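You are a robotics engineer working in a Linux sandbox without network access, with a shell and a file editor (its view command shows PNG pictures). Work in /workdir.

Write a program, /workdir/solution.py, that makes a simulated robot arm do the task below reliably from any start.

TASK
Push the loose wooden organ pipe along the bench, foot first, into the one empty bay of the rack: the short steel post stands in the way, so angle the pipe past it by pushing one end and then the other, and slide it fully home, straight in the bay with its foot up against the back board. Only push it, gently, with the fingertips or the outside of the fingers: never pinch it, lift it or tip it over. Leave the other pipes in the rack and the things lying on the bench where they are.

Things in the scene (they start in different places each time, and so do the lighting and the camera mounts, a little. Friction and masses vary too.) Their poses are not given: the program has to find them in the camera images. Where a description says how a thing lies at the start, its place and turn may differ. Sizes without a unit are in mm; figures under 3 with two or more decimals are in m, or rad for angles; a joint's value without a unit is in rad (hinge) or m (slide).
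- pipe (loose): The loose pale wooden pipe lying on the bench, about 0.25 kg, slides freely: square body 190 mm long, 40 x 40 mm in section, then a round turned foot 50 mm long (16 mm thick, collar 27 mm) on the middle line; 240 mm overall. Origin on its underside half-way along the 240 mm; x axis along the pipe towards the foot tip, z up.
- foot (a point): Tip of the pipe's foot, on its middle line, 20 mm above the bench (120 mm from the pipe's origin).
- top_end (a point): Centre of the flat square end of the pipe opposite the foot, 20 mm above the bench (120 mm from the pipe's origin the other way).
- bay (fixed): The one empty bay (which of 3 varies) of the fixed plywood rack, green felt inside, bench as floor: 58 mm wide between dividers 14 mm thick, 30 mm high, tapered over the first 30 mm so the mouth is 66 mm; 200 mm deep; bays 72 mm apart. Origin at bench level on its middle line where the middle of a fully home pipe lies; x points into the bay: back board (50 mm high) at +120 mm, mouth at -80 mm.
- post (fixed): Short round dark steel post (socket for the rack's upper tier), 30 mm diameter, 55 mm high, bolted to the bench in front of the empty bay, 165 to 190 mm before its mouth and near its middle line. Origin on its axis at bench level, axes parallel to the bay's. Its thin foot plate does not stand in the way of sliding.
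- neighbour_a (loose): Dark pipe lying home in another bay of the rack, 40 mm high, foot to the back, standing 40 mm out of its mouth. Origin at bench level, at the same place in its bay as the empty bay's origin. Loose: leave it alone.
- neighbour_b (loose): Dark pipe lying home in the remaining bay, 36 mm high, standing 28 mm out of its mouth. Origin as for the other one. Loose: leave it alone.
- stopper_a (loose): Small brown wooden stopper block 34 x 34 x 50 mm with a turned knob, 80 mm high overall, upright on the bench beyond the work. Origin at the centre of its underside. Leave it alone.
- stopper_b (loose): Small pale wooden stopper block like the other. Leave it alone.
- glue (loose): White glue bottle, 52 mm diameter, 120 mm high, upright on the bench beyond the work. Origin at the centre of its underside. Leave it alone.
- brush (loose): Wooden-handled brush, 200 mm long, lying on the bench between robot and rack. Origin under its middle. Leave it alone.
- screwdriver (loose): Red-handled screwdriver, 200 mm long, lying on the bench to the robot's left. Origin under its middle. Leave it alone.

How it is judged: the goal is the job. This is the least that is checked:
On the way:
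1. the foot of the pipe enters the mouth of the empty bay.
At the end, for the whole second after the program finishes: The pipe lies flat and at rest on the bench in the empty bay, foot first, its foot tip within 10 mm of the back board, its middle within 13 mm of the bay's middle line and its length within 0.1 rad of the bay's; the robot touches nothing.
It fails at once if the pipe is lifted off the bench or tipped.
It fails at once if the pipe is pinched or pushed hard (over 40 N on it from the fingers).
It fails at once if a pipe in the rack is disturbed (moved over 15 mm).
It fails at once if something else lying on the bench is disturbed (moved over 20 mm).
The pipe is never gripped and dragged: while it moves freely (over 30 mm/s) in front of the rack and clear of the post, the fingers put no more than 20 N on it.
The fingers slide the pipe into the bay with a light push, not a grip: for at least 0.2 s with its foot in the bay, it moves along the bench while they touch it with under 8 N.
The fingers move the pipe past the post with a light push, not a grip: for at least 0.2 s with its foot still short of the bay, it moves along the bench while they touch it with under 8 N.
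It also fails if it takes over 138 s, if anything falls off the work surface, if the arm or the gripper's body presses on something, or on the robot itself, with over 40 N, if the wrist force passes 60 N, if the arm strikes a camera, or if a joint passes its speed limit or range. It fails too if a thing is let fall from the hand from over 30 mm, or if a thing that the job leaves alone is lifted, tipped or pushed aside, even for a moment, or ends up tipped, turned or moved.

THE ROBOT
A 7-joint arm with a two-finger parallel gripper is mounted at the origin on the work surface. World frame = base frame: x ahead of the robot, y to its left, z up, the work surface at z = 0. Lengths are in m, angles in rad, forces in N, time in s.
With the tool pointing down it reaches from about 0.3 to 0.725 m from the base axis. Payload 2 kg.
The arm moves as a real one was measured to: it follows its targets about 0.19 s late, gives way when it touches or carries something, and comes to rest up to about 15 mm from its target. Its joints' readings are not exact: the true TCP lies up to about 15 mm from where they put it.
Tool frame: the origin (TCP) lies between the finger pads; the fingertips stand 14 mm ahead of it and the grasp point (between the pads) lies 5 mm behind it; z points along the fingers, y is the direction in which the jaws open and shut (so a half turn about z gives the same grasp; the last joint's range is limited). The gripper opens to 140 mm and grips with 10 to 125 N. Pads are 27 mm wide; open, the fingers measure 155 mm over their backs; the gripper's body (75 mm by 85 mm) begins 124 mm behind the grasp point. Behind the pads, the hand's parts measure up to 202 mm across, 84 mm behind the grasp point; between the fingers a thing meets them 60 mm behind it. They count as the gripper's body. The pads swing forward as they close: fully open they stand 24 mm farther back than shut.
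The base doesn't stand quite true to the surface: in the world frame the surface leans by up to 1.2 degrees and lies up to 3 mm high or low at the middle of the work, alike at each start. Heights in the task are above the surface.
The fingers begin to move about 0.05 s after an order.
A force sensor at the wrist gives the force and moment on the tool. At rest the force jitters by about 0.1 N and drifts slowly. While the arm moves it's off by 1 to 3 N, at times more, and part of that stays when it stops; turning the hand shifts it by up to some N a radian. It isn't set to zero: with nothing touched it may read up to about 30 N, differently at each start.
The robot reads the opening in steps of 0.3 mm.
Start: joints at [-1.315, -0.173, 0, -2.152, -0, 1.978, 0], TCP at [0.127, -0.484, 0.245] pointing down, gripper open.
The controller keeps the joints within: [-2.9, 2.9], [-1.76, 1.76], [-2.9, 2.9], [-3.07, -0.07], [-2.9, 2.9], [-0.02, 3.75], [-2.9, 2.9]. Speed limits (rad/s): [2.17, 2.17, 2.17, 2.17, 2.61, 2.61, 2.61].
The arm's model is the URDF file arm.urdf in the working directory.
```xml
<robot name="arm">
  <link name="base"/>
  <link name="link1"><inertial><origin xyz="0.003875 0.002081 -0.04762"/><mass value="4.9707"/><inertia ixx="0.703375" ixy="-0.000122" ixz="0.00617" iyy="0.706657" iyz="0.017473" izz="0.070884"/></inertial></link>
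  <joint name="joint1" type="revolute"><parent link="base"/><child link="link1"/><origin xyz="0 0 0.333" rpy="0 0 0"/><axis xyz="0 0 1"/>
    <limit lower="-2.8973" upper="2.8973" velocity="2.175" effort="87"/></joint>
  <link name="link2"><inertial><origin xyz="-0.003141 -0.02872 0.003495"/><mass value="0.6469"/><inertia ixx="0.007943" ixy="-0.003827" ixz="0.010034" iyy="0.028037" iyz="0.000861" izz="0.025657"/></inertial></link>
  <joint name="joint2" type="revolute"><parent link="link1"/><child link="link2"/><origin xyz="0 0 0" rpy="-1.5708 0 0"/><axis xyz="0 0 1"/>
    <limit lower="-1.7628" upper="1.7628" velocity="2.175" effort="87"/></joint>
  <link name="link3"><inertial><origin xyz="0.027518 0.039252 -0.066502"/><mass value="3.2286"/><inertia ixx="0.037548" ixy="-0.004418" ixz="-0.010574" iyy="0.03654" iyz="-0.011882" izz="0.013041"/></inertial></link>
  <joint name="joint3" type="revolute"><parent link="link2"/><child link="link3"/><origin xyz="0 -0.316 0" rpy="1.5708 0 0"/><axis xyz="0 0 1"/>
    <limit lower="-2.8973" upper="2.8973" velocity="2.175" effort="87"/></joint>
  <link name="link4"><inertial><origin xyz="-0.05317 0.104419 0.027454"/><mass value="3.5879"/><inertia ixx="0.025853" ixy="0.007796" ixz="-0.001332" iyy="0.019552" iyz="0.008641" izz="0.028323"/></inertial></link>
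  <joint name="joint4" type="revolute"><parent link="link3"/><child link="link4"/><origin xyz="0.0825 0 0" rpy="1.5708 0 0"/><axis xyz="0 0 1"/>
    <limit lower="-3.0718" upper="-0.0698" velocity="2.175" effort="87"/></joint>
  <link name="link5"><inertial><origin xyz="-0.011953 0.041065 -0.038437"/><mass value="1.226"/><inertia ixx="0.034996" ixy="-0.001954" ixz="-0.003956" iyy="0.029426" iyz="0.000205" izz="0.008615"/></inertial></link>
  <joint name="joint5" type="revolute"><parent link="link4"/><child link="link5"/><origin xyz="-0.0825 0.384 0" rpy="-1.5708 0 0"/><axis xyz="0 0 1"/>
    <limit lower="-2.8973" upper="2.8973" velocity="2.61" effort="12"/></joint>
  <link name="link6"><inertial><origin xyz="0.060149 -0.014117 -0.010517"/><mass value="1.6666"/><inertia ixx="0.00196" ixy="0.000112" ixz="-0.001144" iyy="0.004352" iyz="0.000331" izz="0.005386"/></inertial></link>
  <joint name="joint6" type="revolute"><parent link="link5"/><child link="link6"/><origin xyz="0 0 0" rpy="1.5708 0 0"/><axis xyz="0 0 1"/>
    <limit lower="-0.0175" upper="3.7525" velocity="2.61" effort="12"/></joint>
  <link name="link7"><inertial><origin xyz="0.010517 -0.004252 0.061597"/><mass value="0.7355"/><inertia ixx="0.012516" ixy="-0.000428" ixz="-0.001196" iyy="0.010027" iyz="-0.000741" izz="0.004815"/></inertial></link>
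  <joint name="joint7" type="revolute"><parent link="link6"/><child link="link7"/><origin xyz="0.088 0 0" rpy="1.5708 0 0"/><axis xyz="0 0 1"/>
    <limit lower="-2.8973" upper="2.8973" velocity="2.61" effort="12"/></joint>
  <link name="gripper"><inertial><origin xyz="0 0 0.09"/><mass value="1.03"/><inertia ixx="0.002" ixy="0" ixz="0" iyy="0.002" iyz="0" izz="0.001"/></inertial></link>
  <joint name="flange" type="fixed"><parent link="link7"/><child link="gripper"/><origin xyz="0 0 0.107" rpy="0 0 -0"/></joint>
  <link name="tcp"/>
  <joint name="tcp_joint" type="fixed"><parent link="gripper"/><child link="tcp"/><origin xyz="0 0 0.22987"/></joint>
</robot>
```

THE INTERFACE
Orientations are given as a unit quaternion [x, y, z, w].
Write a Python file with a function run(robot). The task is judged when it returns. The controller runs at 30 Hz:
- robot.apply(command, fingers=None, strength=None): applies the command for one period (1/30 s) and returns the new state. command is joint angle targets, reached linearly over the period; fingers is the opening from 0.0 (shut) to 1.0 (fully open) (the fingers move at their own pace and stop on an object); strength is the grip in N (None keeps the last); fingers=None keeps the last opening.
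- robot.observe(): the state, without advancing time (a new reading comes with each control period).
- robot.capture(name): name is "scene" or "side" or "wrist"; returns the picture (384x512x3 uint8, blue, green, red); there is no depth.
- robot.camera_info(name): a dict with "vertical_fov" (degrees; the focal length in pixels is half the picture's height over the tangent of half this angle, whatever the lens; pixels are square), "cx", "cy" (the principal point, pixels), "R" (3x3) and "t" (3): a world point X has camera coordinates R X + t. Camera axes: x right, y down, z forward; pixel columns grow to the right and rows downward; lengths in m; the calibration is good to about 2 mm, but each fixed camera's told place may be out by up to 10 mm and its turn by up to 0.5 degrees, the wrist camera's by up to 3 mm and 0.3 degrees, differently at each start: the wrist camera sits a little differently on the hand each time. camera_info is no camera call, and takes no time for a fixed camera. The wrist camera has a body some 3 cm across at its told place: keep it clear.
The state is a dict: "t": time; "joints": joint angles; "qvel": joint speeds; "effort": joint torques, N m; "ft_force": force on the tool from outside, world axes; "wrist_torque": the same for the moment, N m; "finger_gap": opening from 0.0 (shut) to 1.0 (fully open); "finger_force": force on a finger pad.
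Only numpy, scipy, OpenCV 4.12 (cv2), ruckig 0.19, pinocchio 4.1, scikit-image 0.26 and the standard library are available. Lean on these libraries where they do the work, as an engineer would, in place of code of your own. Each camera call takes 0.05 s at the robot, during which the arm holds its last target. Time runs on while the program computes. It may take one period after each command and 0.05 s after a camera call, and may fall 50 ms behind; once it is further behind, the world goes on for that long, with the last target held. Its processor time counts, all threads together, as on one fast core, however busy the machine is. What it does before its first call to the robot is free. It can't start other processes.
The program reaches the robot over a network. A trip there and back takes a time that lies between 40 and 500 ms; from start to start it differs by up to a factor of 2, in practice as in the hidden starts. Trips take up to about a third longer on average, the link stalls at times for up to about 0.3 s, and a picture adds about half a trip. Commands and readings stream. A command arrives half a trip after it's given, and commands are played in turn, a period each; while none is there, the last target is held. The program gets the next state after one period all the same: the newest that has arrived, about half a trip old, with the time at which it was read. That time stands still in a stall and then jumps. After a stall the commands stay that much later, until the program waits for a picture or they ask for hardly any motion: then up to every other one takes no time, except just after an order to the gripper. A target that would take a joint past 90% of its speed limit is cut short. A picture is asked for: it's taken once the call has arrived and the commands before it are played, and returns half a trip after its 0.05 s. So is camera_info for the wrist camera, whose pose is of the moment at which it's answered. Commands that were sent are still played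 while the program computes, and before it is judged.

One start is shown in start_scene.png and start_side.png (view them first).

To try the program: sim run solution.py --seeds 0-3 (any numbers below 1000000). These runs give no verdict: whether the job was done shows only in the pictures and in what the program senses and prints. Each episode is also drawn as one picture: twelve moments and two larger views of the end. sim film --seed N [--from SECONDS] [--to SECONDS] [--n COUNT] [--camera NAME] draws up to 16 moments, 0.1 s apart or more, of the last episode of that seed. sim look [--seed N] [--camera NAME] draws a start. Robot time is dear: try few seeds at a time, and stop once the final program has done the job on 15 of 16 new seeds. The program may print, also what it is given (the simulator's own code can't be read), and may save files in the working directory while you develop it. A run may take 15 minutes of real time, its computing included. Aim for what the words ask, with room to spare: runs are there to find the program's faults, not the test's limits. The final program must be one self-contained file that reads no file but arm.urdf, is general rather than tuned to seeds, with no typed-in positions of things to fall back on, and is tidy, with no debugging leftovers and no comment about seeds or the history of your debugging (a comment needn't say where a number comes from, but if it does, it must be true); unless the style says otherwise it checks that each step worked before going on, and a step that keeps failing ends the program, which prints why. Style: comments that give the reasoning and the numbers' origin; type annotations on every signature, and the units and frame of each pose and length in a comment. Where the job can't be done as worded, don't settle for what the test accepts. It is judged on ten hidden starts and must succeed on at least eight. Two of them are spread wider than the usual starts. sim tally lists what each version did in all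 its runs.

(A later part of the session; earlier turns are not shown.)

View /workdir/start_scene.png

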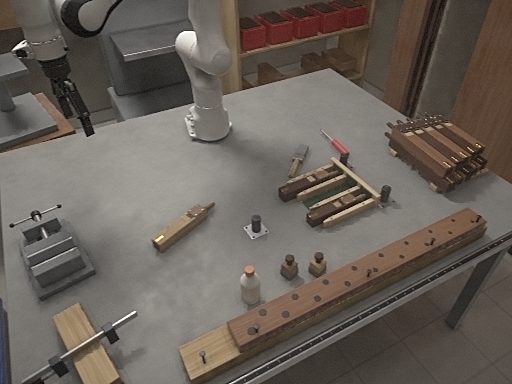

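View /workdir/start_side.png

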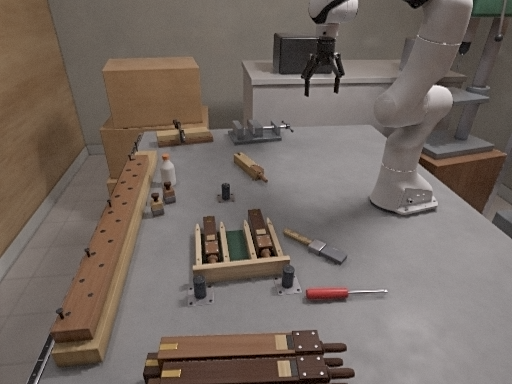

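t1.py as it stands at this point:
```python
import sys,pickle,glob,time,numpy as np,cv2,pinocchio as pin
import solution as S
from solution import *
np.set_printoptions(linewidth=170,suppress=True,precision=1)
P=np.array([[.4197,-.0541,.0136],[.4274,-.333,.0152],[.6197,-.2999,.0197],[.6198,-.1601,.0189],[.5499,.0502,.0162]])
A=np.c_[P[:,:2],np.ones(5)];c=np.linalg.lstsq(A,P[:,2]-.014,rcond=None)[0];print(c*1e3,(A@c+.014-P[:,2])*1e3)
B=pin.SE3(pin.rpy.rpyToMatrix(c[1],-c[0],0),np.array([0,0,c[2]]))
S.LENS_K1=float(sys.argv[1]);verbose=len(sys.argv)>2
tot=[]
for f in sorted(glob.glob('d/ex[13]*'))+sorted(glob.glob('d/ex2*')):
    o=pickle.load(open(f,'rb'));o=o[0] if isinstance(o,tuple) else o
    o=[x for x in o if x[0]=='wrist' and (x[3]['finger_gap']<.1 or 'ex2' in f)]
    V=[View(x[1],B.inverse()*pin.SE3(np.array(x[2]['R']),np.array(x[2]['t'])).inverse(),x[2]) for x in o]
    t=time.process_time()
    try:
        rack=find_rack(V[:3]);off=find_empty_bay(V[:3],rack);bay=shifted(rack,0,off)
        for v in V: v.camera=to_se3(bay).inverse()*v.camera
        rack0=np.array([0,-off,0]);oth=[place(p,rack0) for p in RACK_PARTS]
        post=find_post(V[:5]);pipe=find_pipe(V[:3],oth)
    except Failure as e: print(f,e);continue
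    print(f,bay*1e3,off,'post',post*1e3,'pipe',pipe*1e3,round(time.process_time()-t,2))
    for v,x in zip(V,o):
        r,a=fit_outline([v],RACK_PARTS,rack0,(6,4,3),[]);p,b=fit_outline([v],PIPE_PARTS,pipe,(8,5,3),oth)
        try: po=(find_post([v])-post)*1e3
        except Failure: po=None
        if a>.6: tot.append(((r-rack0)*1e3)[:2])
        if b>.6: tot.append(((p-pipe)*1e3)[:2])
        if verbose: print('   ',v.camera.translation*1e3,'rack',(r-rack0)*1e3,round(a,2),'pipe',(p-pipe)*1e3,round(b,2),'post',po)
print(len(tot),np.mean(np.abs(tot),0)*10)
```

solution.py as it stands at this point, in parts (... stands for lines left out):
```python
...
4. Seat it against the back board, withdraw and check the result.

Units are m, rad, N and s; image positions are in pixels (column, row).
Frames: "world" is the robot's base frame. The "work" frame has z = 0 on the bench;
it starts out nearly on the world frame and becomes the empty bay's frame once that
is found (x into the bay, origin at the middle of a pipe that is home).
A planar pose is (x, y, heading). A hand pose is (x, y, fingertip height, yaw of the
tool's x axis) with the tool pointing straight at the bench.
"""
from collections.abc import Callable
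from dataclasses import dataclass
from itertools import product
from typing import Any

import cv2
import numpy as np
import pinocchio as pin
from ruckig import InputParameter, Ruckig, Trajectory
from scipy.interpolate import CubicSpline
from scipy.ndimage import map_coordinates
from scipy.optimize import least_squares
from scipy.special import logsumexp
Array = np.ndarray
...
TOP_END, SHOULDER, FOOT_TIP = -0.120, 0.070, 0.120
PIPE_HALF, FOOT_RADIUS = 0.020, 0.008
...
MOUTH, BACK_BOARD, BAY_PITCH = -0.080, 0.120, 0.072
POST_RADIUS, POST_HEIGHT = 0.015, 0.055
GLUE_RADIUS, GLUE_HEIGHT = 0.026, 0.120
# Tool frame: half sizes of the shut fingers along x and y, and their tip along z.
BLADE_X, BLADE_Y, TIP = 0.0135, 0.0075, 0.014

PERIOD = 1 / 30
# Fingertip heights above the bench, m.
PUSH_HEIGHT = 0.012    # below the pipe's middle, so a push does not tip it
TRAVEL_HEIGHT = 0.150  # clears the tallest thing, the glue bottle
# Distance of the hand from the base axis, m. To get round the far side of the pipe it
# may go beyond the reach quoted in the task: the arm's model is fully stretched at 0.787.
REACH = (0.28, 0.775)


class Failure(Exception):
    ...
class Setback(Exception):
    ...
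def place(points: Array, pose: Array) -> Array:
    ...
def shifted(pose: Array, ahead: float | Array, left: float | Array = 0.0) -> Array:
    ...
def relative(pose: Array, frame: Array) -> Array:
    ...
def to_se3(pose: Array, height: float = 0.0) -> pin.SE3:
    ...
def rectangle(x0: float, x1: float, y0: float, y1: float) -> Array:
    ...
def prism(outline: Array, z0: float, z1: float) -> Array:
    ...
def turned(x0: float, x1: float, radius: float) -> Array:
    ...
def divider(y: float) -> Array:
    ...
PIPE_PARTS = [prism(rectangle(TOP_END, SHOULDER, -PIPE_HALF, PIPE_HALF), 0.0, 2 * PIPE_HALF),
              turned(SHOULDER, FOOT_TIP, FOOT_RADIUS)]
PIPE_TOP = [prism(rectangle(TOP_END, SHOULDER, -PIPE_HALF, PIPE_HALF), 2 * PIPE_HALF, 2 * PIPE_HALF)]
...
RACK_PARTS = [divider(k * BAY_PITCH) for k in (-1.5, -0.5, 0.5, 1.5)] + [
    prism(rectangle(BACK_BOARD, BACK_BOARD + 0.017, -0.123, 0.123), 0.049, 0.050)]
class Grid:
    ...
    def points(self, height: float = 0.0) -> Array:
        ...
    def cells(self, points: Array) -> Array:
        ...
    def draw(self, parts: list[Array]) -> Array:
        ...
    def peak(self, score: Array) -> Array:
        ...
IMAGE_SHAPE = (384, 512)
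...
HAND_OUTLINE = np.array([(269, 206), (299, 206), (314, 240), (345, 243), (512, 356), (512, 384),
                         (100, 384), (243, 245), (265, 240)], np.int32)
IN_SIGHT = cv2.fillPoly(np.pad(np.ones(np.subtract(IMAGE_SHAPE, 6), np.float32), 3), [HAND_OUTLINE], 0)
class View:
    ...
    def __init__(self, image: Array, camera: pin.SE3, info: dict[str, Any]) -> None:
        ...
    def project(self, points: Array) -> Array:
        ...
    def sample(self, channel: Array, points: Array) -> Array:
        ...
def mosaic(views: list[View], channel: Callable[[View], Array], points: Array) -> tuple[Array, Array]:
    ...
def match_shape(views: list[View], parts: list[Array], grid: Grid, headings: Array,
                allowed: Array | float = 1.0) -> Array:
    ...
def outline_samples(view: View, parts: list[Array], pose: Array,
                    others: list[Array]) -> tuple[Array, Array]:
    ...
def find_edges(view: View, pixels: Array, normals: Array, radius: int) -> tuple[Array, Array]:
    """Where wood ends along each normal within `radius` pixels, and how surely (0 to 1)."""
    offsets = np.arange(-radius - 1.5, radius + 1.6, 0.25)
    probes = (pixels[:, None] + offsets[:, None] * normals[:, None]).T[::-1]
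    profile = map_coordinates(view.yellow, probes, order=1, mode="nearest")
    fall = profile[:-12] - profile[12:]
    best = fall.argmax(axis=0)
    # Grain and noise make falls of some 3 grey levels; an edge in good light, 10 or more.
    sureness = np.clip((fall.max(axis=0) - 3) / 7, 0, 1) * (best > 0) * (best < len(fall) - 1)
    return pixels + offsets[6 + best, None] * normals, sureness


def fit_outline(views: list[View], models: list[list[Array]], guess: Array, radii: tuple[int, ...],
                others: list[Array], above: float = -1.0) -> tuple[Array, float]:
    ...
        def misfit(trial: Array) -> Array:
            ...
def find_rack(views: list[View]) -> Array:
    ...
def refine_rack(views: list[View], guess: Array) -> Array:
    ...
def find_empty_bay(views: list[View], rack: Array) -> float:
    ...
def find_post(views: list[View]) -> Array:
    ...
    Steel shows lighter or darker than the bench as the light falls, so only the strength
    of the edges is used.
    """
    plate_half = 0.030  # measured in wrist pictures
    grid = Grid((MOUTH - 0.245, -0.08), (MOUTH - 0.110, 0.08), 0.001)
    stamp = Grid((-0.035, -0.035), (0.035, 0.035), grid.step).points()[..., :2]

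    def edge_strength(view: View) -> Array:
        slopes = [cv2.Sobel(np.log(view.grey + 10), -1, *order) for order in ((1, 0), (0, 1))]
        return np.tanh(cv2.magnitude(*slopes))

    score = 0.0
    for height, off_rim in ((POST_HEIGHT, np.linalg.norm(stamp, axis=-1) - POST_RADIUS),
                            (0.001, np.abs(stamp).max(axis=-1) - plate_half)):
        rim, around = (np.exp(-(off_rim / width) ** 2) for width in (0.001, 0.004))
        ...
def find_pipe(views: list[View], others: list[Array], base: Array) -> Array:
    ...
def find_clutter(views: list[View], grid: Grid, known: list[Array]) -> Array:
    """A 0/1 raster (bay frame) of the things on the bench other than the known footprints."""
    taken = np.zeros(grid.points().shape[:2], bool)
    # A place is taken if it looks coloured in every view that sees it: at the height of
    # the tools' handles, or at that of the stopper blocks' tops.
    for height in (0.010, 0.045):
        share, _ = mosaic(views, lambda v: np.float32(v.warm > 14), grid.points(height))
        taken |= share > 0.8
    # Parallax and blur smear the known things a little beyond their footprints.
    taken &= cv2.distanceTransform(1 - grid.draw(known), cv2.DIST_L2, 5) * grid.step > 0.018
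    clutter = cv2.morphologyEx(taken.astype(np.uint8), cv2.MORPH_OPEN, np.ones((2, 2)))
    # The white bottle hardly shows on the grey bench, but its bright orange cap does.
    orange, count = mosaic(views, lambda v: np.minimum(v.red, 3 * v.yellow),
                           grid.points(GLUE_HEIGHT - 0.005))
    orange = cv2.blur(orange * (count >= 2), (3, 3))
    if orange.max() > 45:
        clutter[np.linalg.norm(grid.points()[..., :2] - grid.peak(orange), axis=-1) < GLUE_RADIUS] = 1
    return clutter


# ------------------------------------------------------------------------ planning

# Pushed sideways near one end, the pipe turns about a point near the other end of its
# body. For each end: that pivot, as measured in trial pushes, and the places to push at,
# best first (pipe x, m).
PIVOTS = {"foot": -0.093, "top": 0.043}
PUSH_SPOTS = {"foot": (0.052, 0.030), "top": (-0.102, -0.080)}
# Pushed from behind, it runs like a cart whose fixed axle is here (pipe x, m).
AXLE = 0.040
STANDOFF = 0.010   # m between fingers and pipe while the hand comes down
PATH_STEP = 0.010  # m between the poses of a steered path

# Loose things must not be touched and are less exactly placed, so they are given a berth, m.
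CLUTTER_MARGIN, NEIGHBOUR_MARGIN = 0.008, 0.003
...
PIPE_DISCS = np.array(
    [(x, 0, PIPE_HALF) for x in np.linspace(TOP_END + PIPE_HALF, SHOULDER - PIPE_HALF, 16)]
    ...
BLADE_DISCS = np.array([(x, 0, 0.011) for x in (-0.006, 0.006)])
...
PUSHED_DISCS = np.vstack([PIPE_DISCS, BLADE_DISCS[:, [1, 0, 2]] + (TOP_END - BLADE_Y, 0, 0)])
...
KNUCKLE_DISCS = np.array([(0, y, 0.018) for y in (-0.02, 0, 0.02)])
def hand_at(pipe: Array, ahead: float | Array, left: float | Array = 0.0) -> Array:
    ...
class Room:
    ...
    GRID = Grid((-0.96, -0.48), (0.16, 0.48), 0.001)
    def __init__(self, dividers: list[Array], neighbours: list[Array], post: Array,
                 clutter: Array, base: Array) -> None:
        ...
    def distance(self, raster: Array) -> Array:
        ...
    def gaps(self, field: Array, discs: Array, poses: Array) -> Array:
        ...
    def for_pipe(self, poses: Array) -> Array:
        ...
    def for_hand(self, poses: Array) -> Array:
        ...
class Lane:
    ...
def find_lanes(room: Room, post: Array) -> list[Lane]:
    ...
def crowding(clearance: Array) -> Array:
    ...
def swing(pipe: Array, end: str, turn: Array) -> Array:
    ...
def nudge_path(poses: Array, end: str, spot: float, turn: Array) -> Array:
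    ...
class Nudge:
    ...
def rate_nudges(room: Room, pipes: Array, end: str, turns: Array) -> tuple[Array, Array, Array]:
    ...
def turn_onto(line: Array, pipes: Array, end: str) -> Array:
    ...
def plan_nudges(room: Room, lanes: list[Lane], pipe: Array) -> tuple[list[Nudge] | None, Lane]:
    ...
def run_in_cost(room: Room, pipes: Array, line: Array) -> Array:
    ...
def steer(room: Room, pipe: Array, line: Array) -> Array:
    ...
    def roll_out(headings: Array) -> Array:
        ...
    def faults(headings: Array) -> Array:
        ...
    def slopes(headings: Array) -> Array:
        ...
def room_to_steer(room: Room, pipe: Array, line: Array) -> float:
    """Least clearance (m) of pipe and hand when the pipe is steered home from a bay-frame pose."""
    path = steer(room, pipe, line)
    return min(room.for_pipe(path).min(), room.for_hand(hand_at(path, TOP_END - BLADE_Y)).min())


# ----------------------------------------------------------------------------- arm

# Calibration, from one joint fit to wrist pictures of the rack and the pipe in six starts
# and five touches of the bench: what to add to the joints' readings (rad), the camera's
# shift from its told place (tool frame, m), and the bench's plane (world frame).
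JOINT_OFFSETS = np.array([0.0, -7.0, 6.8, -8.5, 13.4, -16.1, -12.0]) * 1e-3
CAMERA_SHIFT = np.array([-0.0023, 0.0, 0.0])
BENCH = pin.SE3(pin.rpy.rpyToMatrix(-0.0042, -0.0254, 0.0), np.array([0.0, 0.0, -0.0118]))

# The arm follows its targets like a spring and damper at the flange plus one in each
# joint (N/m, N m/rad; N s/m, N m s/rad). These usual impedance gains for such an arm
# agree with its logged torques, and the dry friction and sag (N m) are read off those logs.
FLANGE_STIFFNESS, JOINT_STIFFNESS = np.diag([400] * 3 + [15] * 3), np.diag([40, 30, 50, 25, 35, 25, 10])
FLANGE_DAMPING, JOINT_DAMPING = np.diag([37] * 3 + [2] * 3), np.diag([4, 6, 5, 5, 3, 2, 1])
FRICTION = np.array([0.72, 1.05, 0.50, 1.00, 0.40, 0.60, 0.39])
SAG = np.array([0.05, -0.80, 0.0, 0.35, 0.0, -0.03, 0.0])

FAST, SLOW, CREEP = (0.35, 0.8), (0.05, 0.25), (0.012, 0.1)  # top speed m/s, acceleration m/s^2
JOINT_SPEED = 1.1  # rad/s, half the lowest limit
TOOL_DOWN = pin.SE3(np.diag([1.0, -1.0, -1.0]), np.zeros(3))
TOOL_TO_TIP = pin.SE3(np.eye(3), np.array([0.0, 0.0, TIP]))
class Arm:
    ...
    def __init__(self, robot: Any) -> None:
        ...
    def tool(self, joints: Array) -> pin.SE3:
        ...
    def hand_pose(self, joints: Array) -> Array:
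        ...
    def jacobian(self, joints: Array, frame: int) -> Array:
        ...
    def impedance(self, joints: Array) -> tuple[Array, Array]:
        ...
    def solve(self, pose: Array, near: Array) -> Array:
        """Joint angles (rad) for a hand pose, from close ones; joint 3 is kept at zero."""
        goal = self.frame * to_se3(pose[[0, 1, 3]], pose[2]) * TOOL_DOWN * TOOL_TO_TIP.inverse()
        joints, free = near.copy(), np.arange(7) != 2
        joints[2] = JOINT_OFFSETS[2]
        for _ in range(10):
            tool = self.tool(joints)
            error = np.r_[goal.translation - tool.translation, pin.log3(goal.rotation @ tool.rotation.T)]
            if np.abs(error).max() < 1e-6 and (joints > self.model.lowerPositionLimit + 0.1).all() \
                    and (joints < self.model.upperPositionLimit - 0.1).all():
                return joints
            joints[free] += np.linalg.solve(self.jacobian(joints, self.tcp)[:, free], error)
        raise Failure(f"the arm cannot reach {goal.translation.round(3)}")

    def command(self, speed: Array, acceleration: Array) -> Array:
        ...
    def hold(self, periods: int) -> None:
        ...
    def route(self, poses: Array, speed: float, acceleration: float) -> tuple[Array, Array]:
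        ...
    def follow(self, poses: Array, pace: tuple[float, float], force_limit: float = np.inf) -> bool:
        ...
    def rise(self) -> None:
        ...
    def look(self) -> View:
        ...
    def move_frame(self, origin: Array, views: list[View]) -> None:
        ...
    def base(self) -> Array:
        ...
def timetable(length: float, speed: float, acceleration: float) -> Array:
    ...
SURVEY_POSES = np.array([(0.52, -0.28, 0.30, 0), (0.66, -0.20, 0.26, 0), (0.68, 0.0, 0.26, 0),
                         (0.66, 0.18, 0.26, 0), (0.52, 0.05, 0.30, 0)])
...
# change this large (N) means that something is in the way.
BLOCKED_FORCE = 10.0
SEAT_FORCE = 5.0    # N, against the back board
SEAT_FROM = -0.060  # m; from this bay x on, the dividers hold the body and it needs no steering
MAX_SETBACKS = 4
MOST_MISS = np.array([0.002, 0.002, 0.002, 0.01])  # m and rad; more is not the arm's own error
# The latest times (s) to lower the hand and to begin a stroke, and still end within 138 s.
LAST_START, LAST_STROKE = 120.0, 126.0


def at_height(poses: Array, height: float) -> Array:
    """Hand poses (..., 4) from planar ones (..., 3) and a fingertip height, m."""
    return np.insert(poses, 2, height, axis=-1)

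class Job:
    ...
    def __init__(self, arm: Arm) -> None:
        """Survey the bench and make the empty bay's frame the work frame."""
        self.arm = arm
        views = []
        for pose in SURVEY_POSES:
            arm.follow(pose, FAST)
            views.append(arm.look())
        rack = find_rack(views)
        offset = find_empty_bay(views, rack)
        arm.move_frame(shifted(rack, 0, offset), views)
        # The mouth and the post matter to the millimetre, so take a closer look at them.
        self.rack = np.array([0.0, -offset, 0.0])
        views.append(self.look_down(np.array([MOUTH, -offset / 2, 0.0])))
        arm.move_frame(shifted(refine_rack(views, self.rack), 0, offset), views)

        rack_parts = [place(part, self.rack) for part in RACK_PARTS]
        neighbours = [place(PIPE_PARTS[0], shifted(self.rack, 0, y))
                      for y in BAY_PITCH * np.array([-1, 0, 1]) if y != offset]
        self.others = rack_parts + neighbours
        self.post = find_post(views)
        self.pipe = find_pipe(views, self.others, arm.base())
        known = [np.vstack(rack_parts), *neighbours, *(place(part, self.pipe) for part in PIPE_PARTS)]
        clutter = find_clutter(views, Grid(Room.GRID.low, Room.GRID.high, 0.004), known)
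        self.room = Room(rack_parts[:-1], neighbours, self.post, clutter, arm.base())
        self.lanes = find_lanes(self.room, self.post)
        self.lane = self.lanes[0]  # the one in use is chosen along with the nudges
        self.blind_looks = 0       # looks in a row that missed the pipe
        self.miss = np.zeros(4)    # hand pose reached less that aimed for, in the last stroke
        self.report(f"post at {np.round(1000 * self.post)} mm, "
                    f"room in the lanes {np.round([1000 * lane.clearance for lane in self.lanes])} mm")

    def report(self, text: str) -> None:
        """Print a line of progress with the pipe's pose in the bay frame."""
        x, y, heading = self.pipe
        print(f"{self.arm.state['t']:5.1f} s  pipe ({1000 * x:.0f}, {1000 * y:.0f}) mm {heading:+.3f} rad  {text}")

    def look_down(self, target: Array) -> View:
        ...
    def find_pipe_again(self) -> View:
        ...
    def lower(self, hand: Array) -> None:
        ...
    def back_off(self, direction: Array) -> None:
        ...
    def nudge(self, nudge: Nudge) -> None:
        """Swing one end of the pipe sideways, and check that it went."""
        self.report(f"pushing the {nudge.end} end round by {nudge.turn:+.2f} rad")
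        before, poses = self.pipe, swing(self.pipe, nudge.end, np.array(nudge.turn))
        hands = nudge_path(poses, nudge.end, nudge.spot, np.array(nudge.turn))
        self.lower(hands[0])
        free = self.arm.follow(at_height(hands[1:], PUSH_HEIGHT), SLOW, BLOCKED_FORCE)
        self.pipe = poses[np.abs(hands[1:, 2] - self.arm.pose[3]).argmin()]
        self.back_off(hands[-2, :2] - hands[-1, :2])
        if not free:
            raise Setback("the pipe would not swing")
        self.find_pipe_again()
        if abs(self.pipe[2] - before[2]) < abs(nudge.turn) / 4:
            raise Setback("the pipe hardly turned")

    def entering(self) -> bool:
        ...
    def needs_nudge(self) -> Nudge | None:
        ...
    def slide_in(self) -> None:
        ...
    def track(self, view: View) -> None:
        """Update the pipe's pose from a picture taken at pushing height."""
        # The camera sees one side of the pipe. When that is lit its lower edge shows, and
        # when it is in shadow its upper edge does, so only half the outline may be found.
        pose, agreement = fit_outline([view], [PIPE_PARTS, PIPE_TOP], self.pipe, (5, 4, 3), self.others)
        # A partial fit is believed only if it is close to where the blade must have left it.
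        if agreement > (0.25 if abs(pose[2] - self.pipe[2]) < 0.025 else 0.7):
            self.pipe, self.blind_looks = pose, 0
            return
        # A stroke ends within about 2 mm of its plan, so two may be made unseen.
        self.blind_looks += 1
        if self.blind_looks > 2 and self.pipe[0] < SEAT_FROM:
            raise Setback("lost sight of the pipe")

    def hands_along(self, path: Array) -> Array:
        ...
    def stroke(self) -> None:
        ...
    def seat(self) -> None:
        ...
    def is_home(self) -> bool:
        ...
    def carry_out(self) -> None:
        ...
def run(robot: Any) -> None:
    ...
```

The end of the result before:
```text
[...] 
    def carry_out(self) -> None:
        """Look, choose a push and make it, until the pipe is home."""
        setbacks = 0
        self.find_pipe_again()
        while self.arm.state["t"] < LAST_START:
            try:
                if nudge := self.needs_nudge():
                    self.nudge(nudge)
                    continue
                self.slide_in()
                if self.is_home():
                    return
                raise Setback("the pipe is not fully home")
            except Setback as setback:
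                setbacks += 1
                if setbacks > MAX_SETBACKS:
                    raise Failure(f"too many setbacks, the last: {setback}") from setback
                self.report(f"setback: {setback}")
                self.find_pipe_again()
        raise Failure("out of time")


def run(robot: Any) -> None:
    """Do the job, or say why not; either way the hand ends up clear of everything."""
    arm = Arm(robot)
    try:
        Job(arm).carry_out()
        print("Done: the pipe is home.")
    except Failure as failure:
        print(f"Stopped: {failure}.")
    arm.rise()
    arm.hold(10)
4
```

```bash
cd /workdir; python3 - <<'E'
s=open('solution.py').read()
def rep(a,b,n=1):
    global s
    assert s.count(a)==n,a
    s=s.replace(a,b)
rep('''    if orange.max() > 45:
''','''    if orange.max() > 35:  # the cap gives 50 or more, even in dim light
''')
rep('''    """A 0/1 raster (bay frame) of the things on the bench other than the known footprints."""''',
'''    """A 0/1 raster (bay frame) of the coloured things on the bench other than the known parts."""''')
rep('''# below the pipe's middle, so a push does not tip it''','''# the blade reaches below the pipe's middle, so it cannot tip it''')
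rep('''whose fixed axle is here (pipe x, m).''','''whose fixed axle is about here (pipe x, m).''')
rep('''# Calibration, from one joint fit to wrist pictures of the rack and the pipe in six starts
# and five touches of the bench: what to add to the joints' readings (rad), the camera's
# shift from its told place (tool frame, m), and the bench's plane (world frame).''',
'''# Calibration of this arm, fitted to wrist pictures of the rack and the pipe together with
# five touches of the bench: what to add to the joints' readings (rad), the camera's mean
# shift from its told place (tool frame, m), and the bench's plane (world frame; rad, m).''')
rep('''# joint (N/m, N m/rad; N s/m, N m s/rad). These usual impedance gains for such an arm
# agree with its logged torques, and the dry friction and sag (N m) are read off those logs.''',
'''# joint (N/m, N m/rad; N s/m, N m s/rad). The gains are usual ones for such an arm, and the
# stiffnesses agree with its logged torques. Dry friction and sag (N m) come from the same
# logs; for joints 3 and 5, which hardly move, the friction is an estimate.''')
rep('''        free = self.arm.follow(at_height(hands[1:], PUSH_HEIGHT), SLOW, BLOCKED_FORCE)
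''','''        free = self.arm.follow(at_height(hands[1:], PUSH_HEIGHT), SLOW, BLOCKED_FORCE)
        if not free:
            self.arm.look()  # takes the load off, and tells how far the hand really got
''')
rep('120.0, 126.0','120.0, 125.0')
rep('''Joint angles (rad) for a hand pose, from close ones; joint 3 is kept at zero.''','''Joint angles (rad) for a hand pose (work frame), from close ones; joint 3 reads zero.''')
rep('''            if np.abs(error).max() < 1e-6 and (joints > self.model.lowerPositionLimit + 0.1).all() \\
                    and (joints < self.model.upperPositionLimit - 0.1).all():
''','''            spare = np.minimum(joints - self.model.lowerPositionLimit, self.model.upperPositionLimit - joints)
            if np.abs(error).max() < 1e-6 and spare.min() > 0.1:
''')
rep('''        print(f"{self.arm.state['t']:5.1f} s  pipe ({1000 * x:.0f}, {1000 * y:.0f}) mm {heading:+.3f} rad  {text}")
''','''        pose = f"({1000 * x:.0f}, {1000 * y:.0f}) mm {heading:+.3f} rad"
        print(f"{self.arm.state['t']:5.1f} s  pipe {pose}  {text}")
''')
rep('''    def edge_strength(view: View) -> Array:
''','''    def edge_strength(view: View) -> Array:
        """Relative change of brightness, levelled off so that glints count for no more."""
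''')
rep('''    fall = profile[:-12] - profile[12:]
''','''    fall = profile[:-12] - profile[12:]  # over 3 pixels, about the blur of the colours
''')
rep('''        # The camera sees one side''','''        # The camera sees one side''')
rep('''tool's x axis) with the tool pointing straight at the bench.
''','''tool's x axis) with the tool pointing straight at the bench. Poses are in the work frame
unless a comment names another.
''')
rep('''        self.post = find_post(views)
''','''        post = find_post(views)
''')
s=s.replace('self.post','post')
open('solution.py','w').write(s)
E
sed -i 's/_L\[.post.\]=self.post;//' wrap.txt; python3 -c "import solution"; sim run solution.py --seeds 1000-1007 > f1; cat f1 | cut -c1-150
```

```text
seed 1000: ran (68.3 s, 0.83 s of it while the program computed)
  peaks (forces smoothed over 0.04 s; joint_speed as a share of its limit): {'wrist_N': 4.77, 'joint_speed': 0.41}
  printed:
     14.5 s  pipe (-382, -79) mm +0.198 rad  post at [-255.   10.] mm, room in the lanes [6. 7.] mm
     17.6 s  pipe (-383, -80) mm +0.200 rad  pushing the top end round by -0.14 rad
     25.7 s  pipe (-384, -74) mm +0.049 rad  pushing the foot end round by +0.13 rad
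     33.2 s  pipe (-386, -61) mm +0.185 rad  sliding it in
     58.4 s  pipe (-52, -0) mm +0.029 rad  seating it
     66.2 s  pipe (0, 1) mm -0.003 rad  gap to the back board 0.5 mm
    Done: the pipe is home.
seed 1001: ran (67.98 s, 0.88 s of it while the program computed)
  peaks (forces smoothed over 0.04 s; joint_speed as a share of its limit): {'wrist_N': 5.13, 'joint_speed': 0.43}
  printed:
     14.7 s  pipe (-503, 137) mm +0.359 rad  post at [-247.  -10.] mm, room in the lanes [ 7. -9.] mm
     18.1 s  pipe (-504, 139) mm +0.360 rad  pushing the foot end round by -0.55 rad
     28.4 s  pipe (-500, 88) mm -0.198 rad  sliding it in
     57.9 s  pipe (-51, -1) mm +0.005 rad  seating it
     65.9 s  pipe (1, -1) mm +0.005 rad  gap to the back board -0.8 mm
    Done: the pipe is home.
seed 1002: ran (73.12 s, 0.85 s of it while the program computed)
  peaks (forces smoothed over 0.04 s; joint_speed as a share of its limit): {'wrist_N': 5.71, 'joint_speed': 0.44}
  printed:
     14.1 s  pipe (-383, -106) mm -0.684 rad  post at [-251.   -8.] mm, room in the lanes [7. 4.] mm
     17.4 s  pipe (-381, -105) mm -0.683 rad  pushing the top end round by +0.62 rad
     28.2 s  pipe (-391, -128) mm -0.051 rad  pushing the foot end round by +0.33 rad
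     36.6 s  pipe (-395, -99) mm +0.277 rad  sliding it in
     63.2 s  pipe (-55, 0) mm +0.001 rad  seating it
     71.0 s  pipe (-0, 1) mm -0.003 rad  gap to the back board 0.7 mm
    Done: the pipe is home.
seed 1003: ran (66.79 s, 0.91 s of it while the program computed)
  peaks (forces smoothed over 0.04 s; joint_speed as a share of its limit): {'wrist_N': 5.03, 'joint_speed': 0.43}
  printed:
     12.9 s  pipe (-433, 89) mm -0.115 rad  post at [-256.    9.] mm, room in the lanes [5. 7.] mm
     15.9 s  pipe (-432, 90) mm -0.111 rad  pushing the top end round by -0.25 rad
     24.5 s  pipe (-430, 99) mm -0.367 rad  pushing the foot end round by +0.09 rad
     31.8 s  pipe (-428, 107) mm -0.273 rad  sliding it in
     57.4 s  pipe (-56, -1) mm -0.004 rad  seating it
     64.9 s  pipe (1, -3) mm -0.005 rad  gap to the back board -0.3 mm
    Done: the pipe is home.
seed 1004: ran (76.35 s, 0.9 s of it while the program computed)
  peaks (forces smoothed over 0.04 s; joint_speed as a share of its limit): {'wrist_N': 5.3, 'joint_speed': 0.43}
  printed:
     13.1 s  pipe (-591, 80) mm -0.669 rad  post at [-253.   12.] mm, room in the lanes [4. 7.] mm
     16.7 s  pipe (-591, 81) mm -0.671 rad  pushing the foot end round by +0.72 rad
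     27.1 s  pipe (-571, 142) mm +0.068 rad  pushing the top end round by -0.38 rad
     36.3 s  pipe (-570, 157) mm -0.309 rad  sliding it in
     67.4 s  pipe (-37, 1) mm -0.005 rad  seating it
     74.4 s  pipe (-1, 1) mm -0.004 rad  gap to the back board 0.9 mm
    Done: the pipe is home.
seed 1005: ran (71.38 s, 0.91 s of it while the program computed)
  peaks (forces smoothed over 0.04 s; joint_speed as a share of its limit): {'wrist_N': 5.3, 'joint_speed': 0.43}
  printed:
     13.4 s  pipe (-461, 104) mm -1.019 rad  post at [-267.    6.] mm, room in the lanes [6. 7.] mm
     16.9 s  pipe (-457, 100) mm -1.017 rad  pushing the foot end round by +0.30 rad
     25.2 s  pipe (-434, 120) mm -0.700 rad  pushing the top end round by +0.47 rad
     35.2 s  pipe (-442, 105) mm -0.245 rad  sliding it in
     61.8 s  pipe (-56, -1) mm +0.008 rad  seating it
     69.4 s  pipe (0, 1) mm +0.001 rad  gap to the back board 0.8 mm
    Done: the pipe is home.
seed 1006: ran (77.42 s, 0.83 s of it while the program computed)
  peaks (forces smoothed over 0.04 s; joint_speed as a share of its limit): {'wrist_N': 3.12, 'joint_speed': 0.43}
  printed:
     12.8 s  pipe (-421, 21) mm -0.104 rad  post at [-255.   11.] mm, room in the lanes [5. 7.] mm
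     15.7 s  pipe (-420, 21) mm -0.106 rad  pushing the top end round by +0.87 rad
     27.6 s  pipe (-411, -9) mm +0.754 rad  pushing the foot end round by -0.61 rad
     37.9 s  pipe (-386, -55) mm +0.146 rad  pushing the top end round by +0.07 rad
     45.6 s  pipe (-386, -56) mm +0.181 rad  sliding it in
     68.0 s  pipe (-57, -1) mm +0.029 rad  seating it
     75.5 s  pipe (5, 3) mm +0.002 rad  gap to the back board -2.1 mm
    Done: the pipe is home.
seed 1007: ran (68.52 s, 0.85 s of it while the program computed)
  peaks (forces smoothed over 0.04 s; joint_speed as a share of its limit): {'wrist_N': 3.49, 'joint_speed': 0.43}
  printed:
     13.2 s  pipe (-641, 112) mm +0.117 rad  post at [-250.   -5.] mm, room in the lanes [7. 6.] mm
     16.8 s  pipe (-641, 112) mm +0.113 rad  pushing the top end round by -0.36 rad
     25.9 s  pipe (-640, 129) mm -0.272 rad  sliding it in
     59.4 s  pipe (-44, -0) mm -0.004 rad  seating it
     66.6 s  pipe (2, -0) mm -0.002 rad  gap to the back board -0.7 mm
    Done: the pipe is home.
seed 1000 drawn, picture: /workdir/pics/film_34_1000.png
seed 1001 drawn, picture: /workdir/pics/film_34_1001.png
seed 1002 drawn, picture: /workdir/pics/film_34_1002.png
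seed 1003 drawn, picture: /workdir/pics/film_34_1003.png
seed 1004 drawn, picture: /workdir/pics/film_34_1004.png
seed 1005 drawn, picture: /workdir/pics/film_34_1005.png
seed 1006 drawn, picture: /workdir/pics/film_34_1006.png
seed 1007 drawn, picture: /workdir/pics/film_34_1007.png
8 run
```

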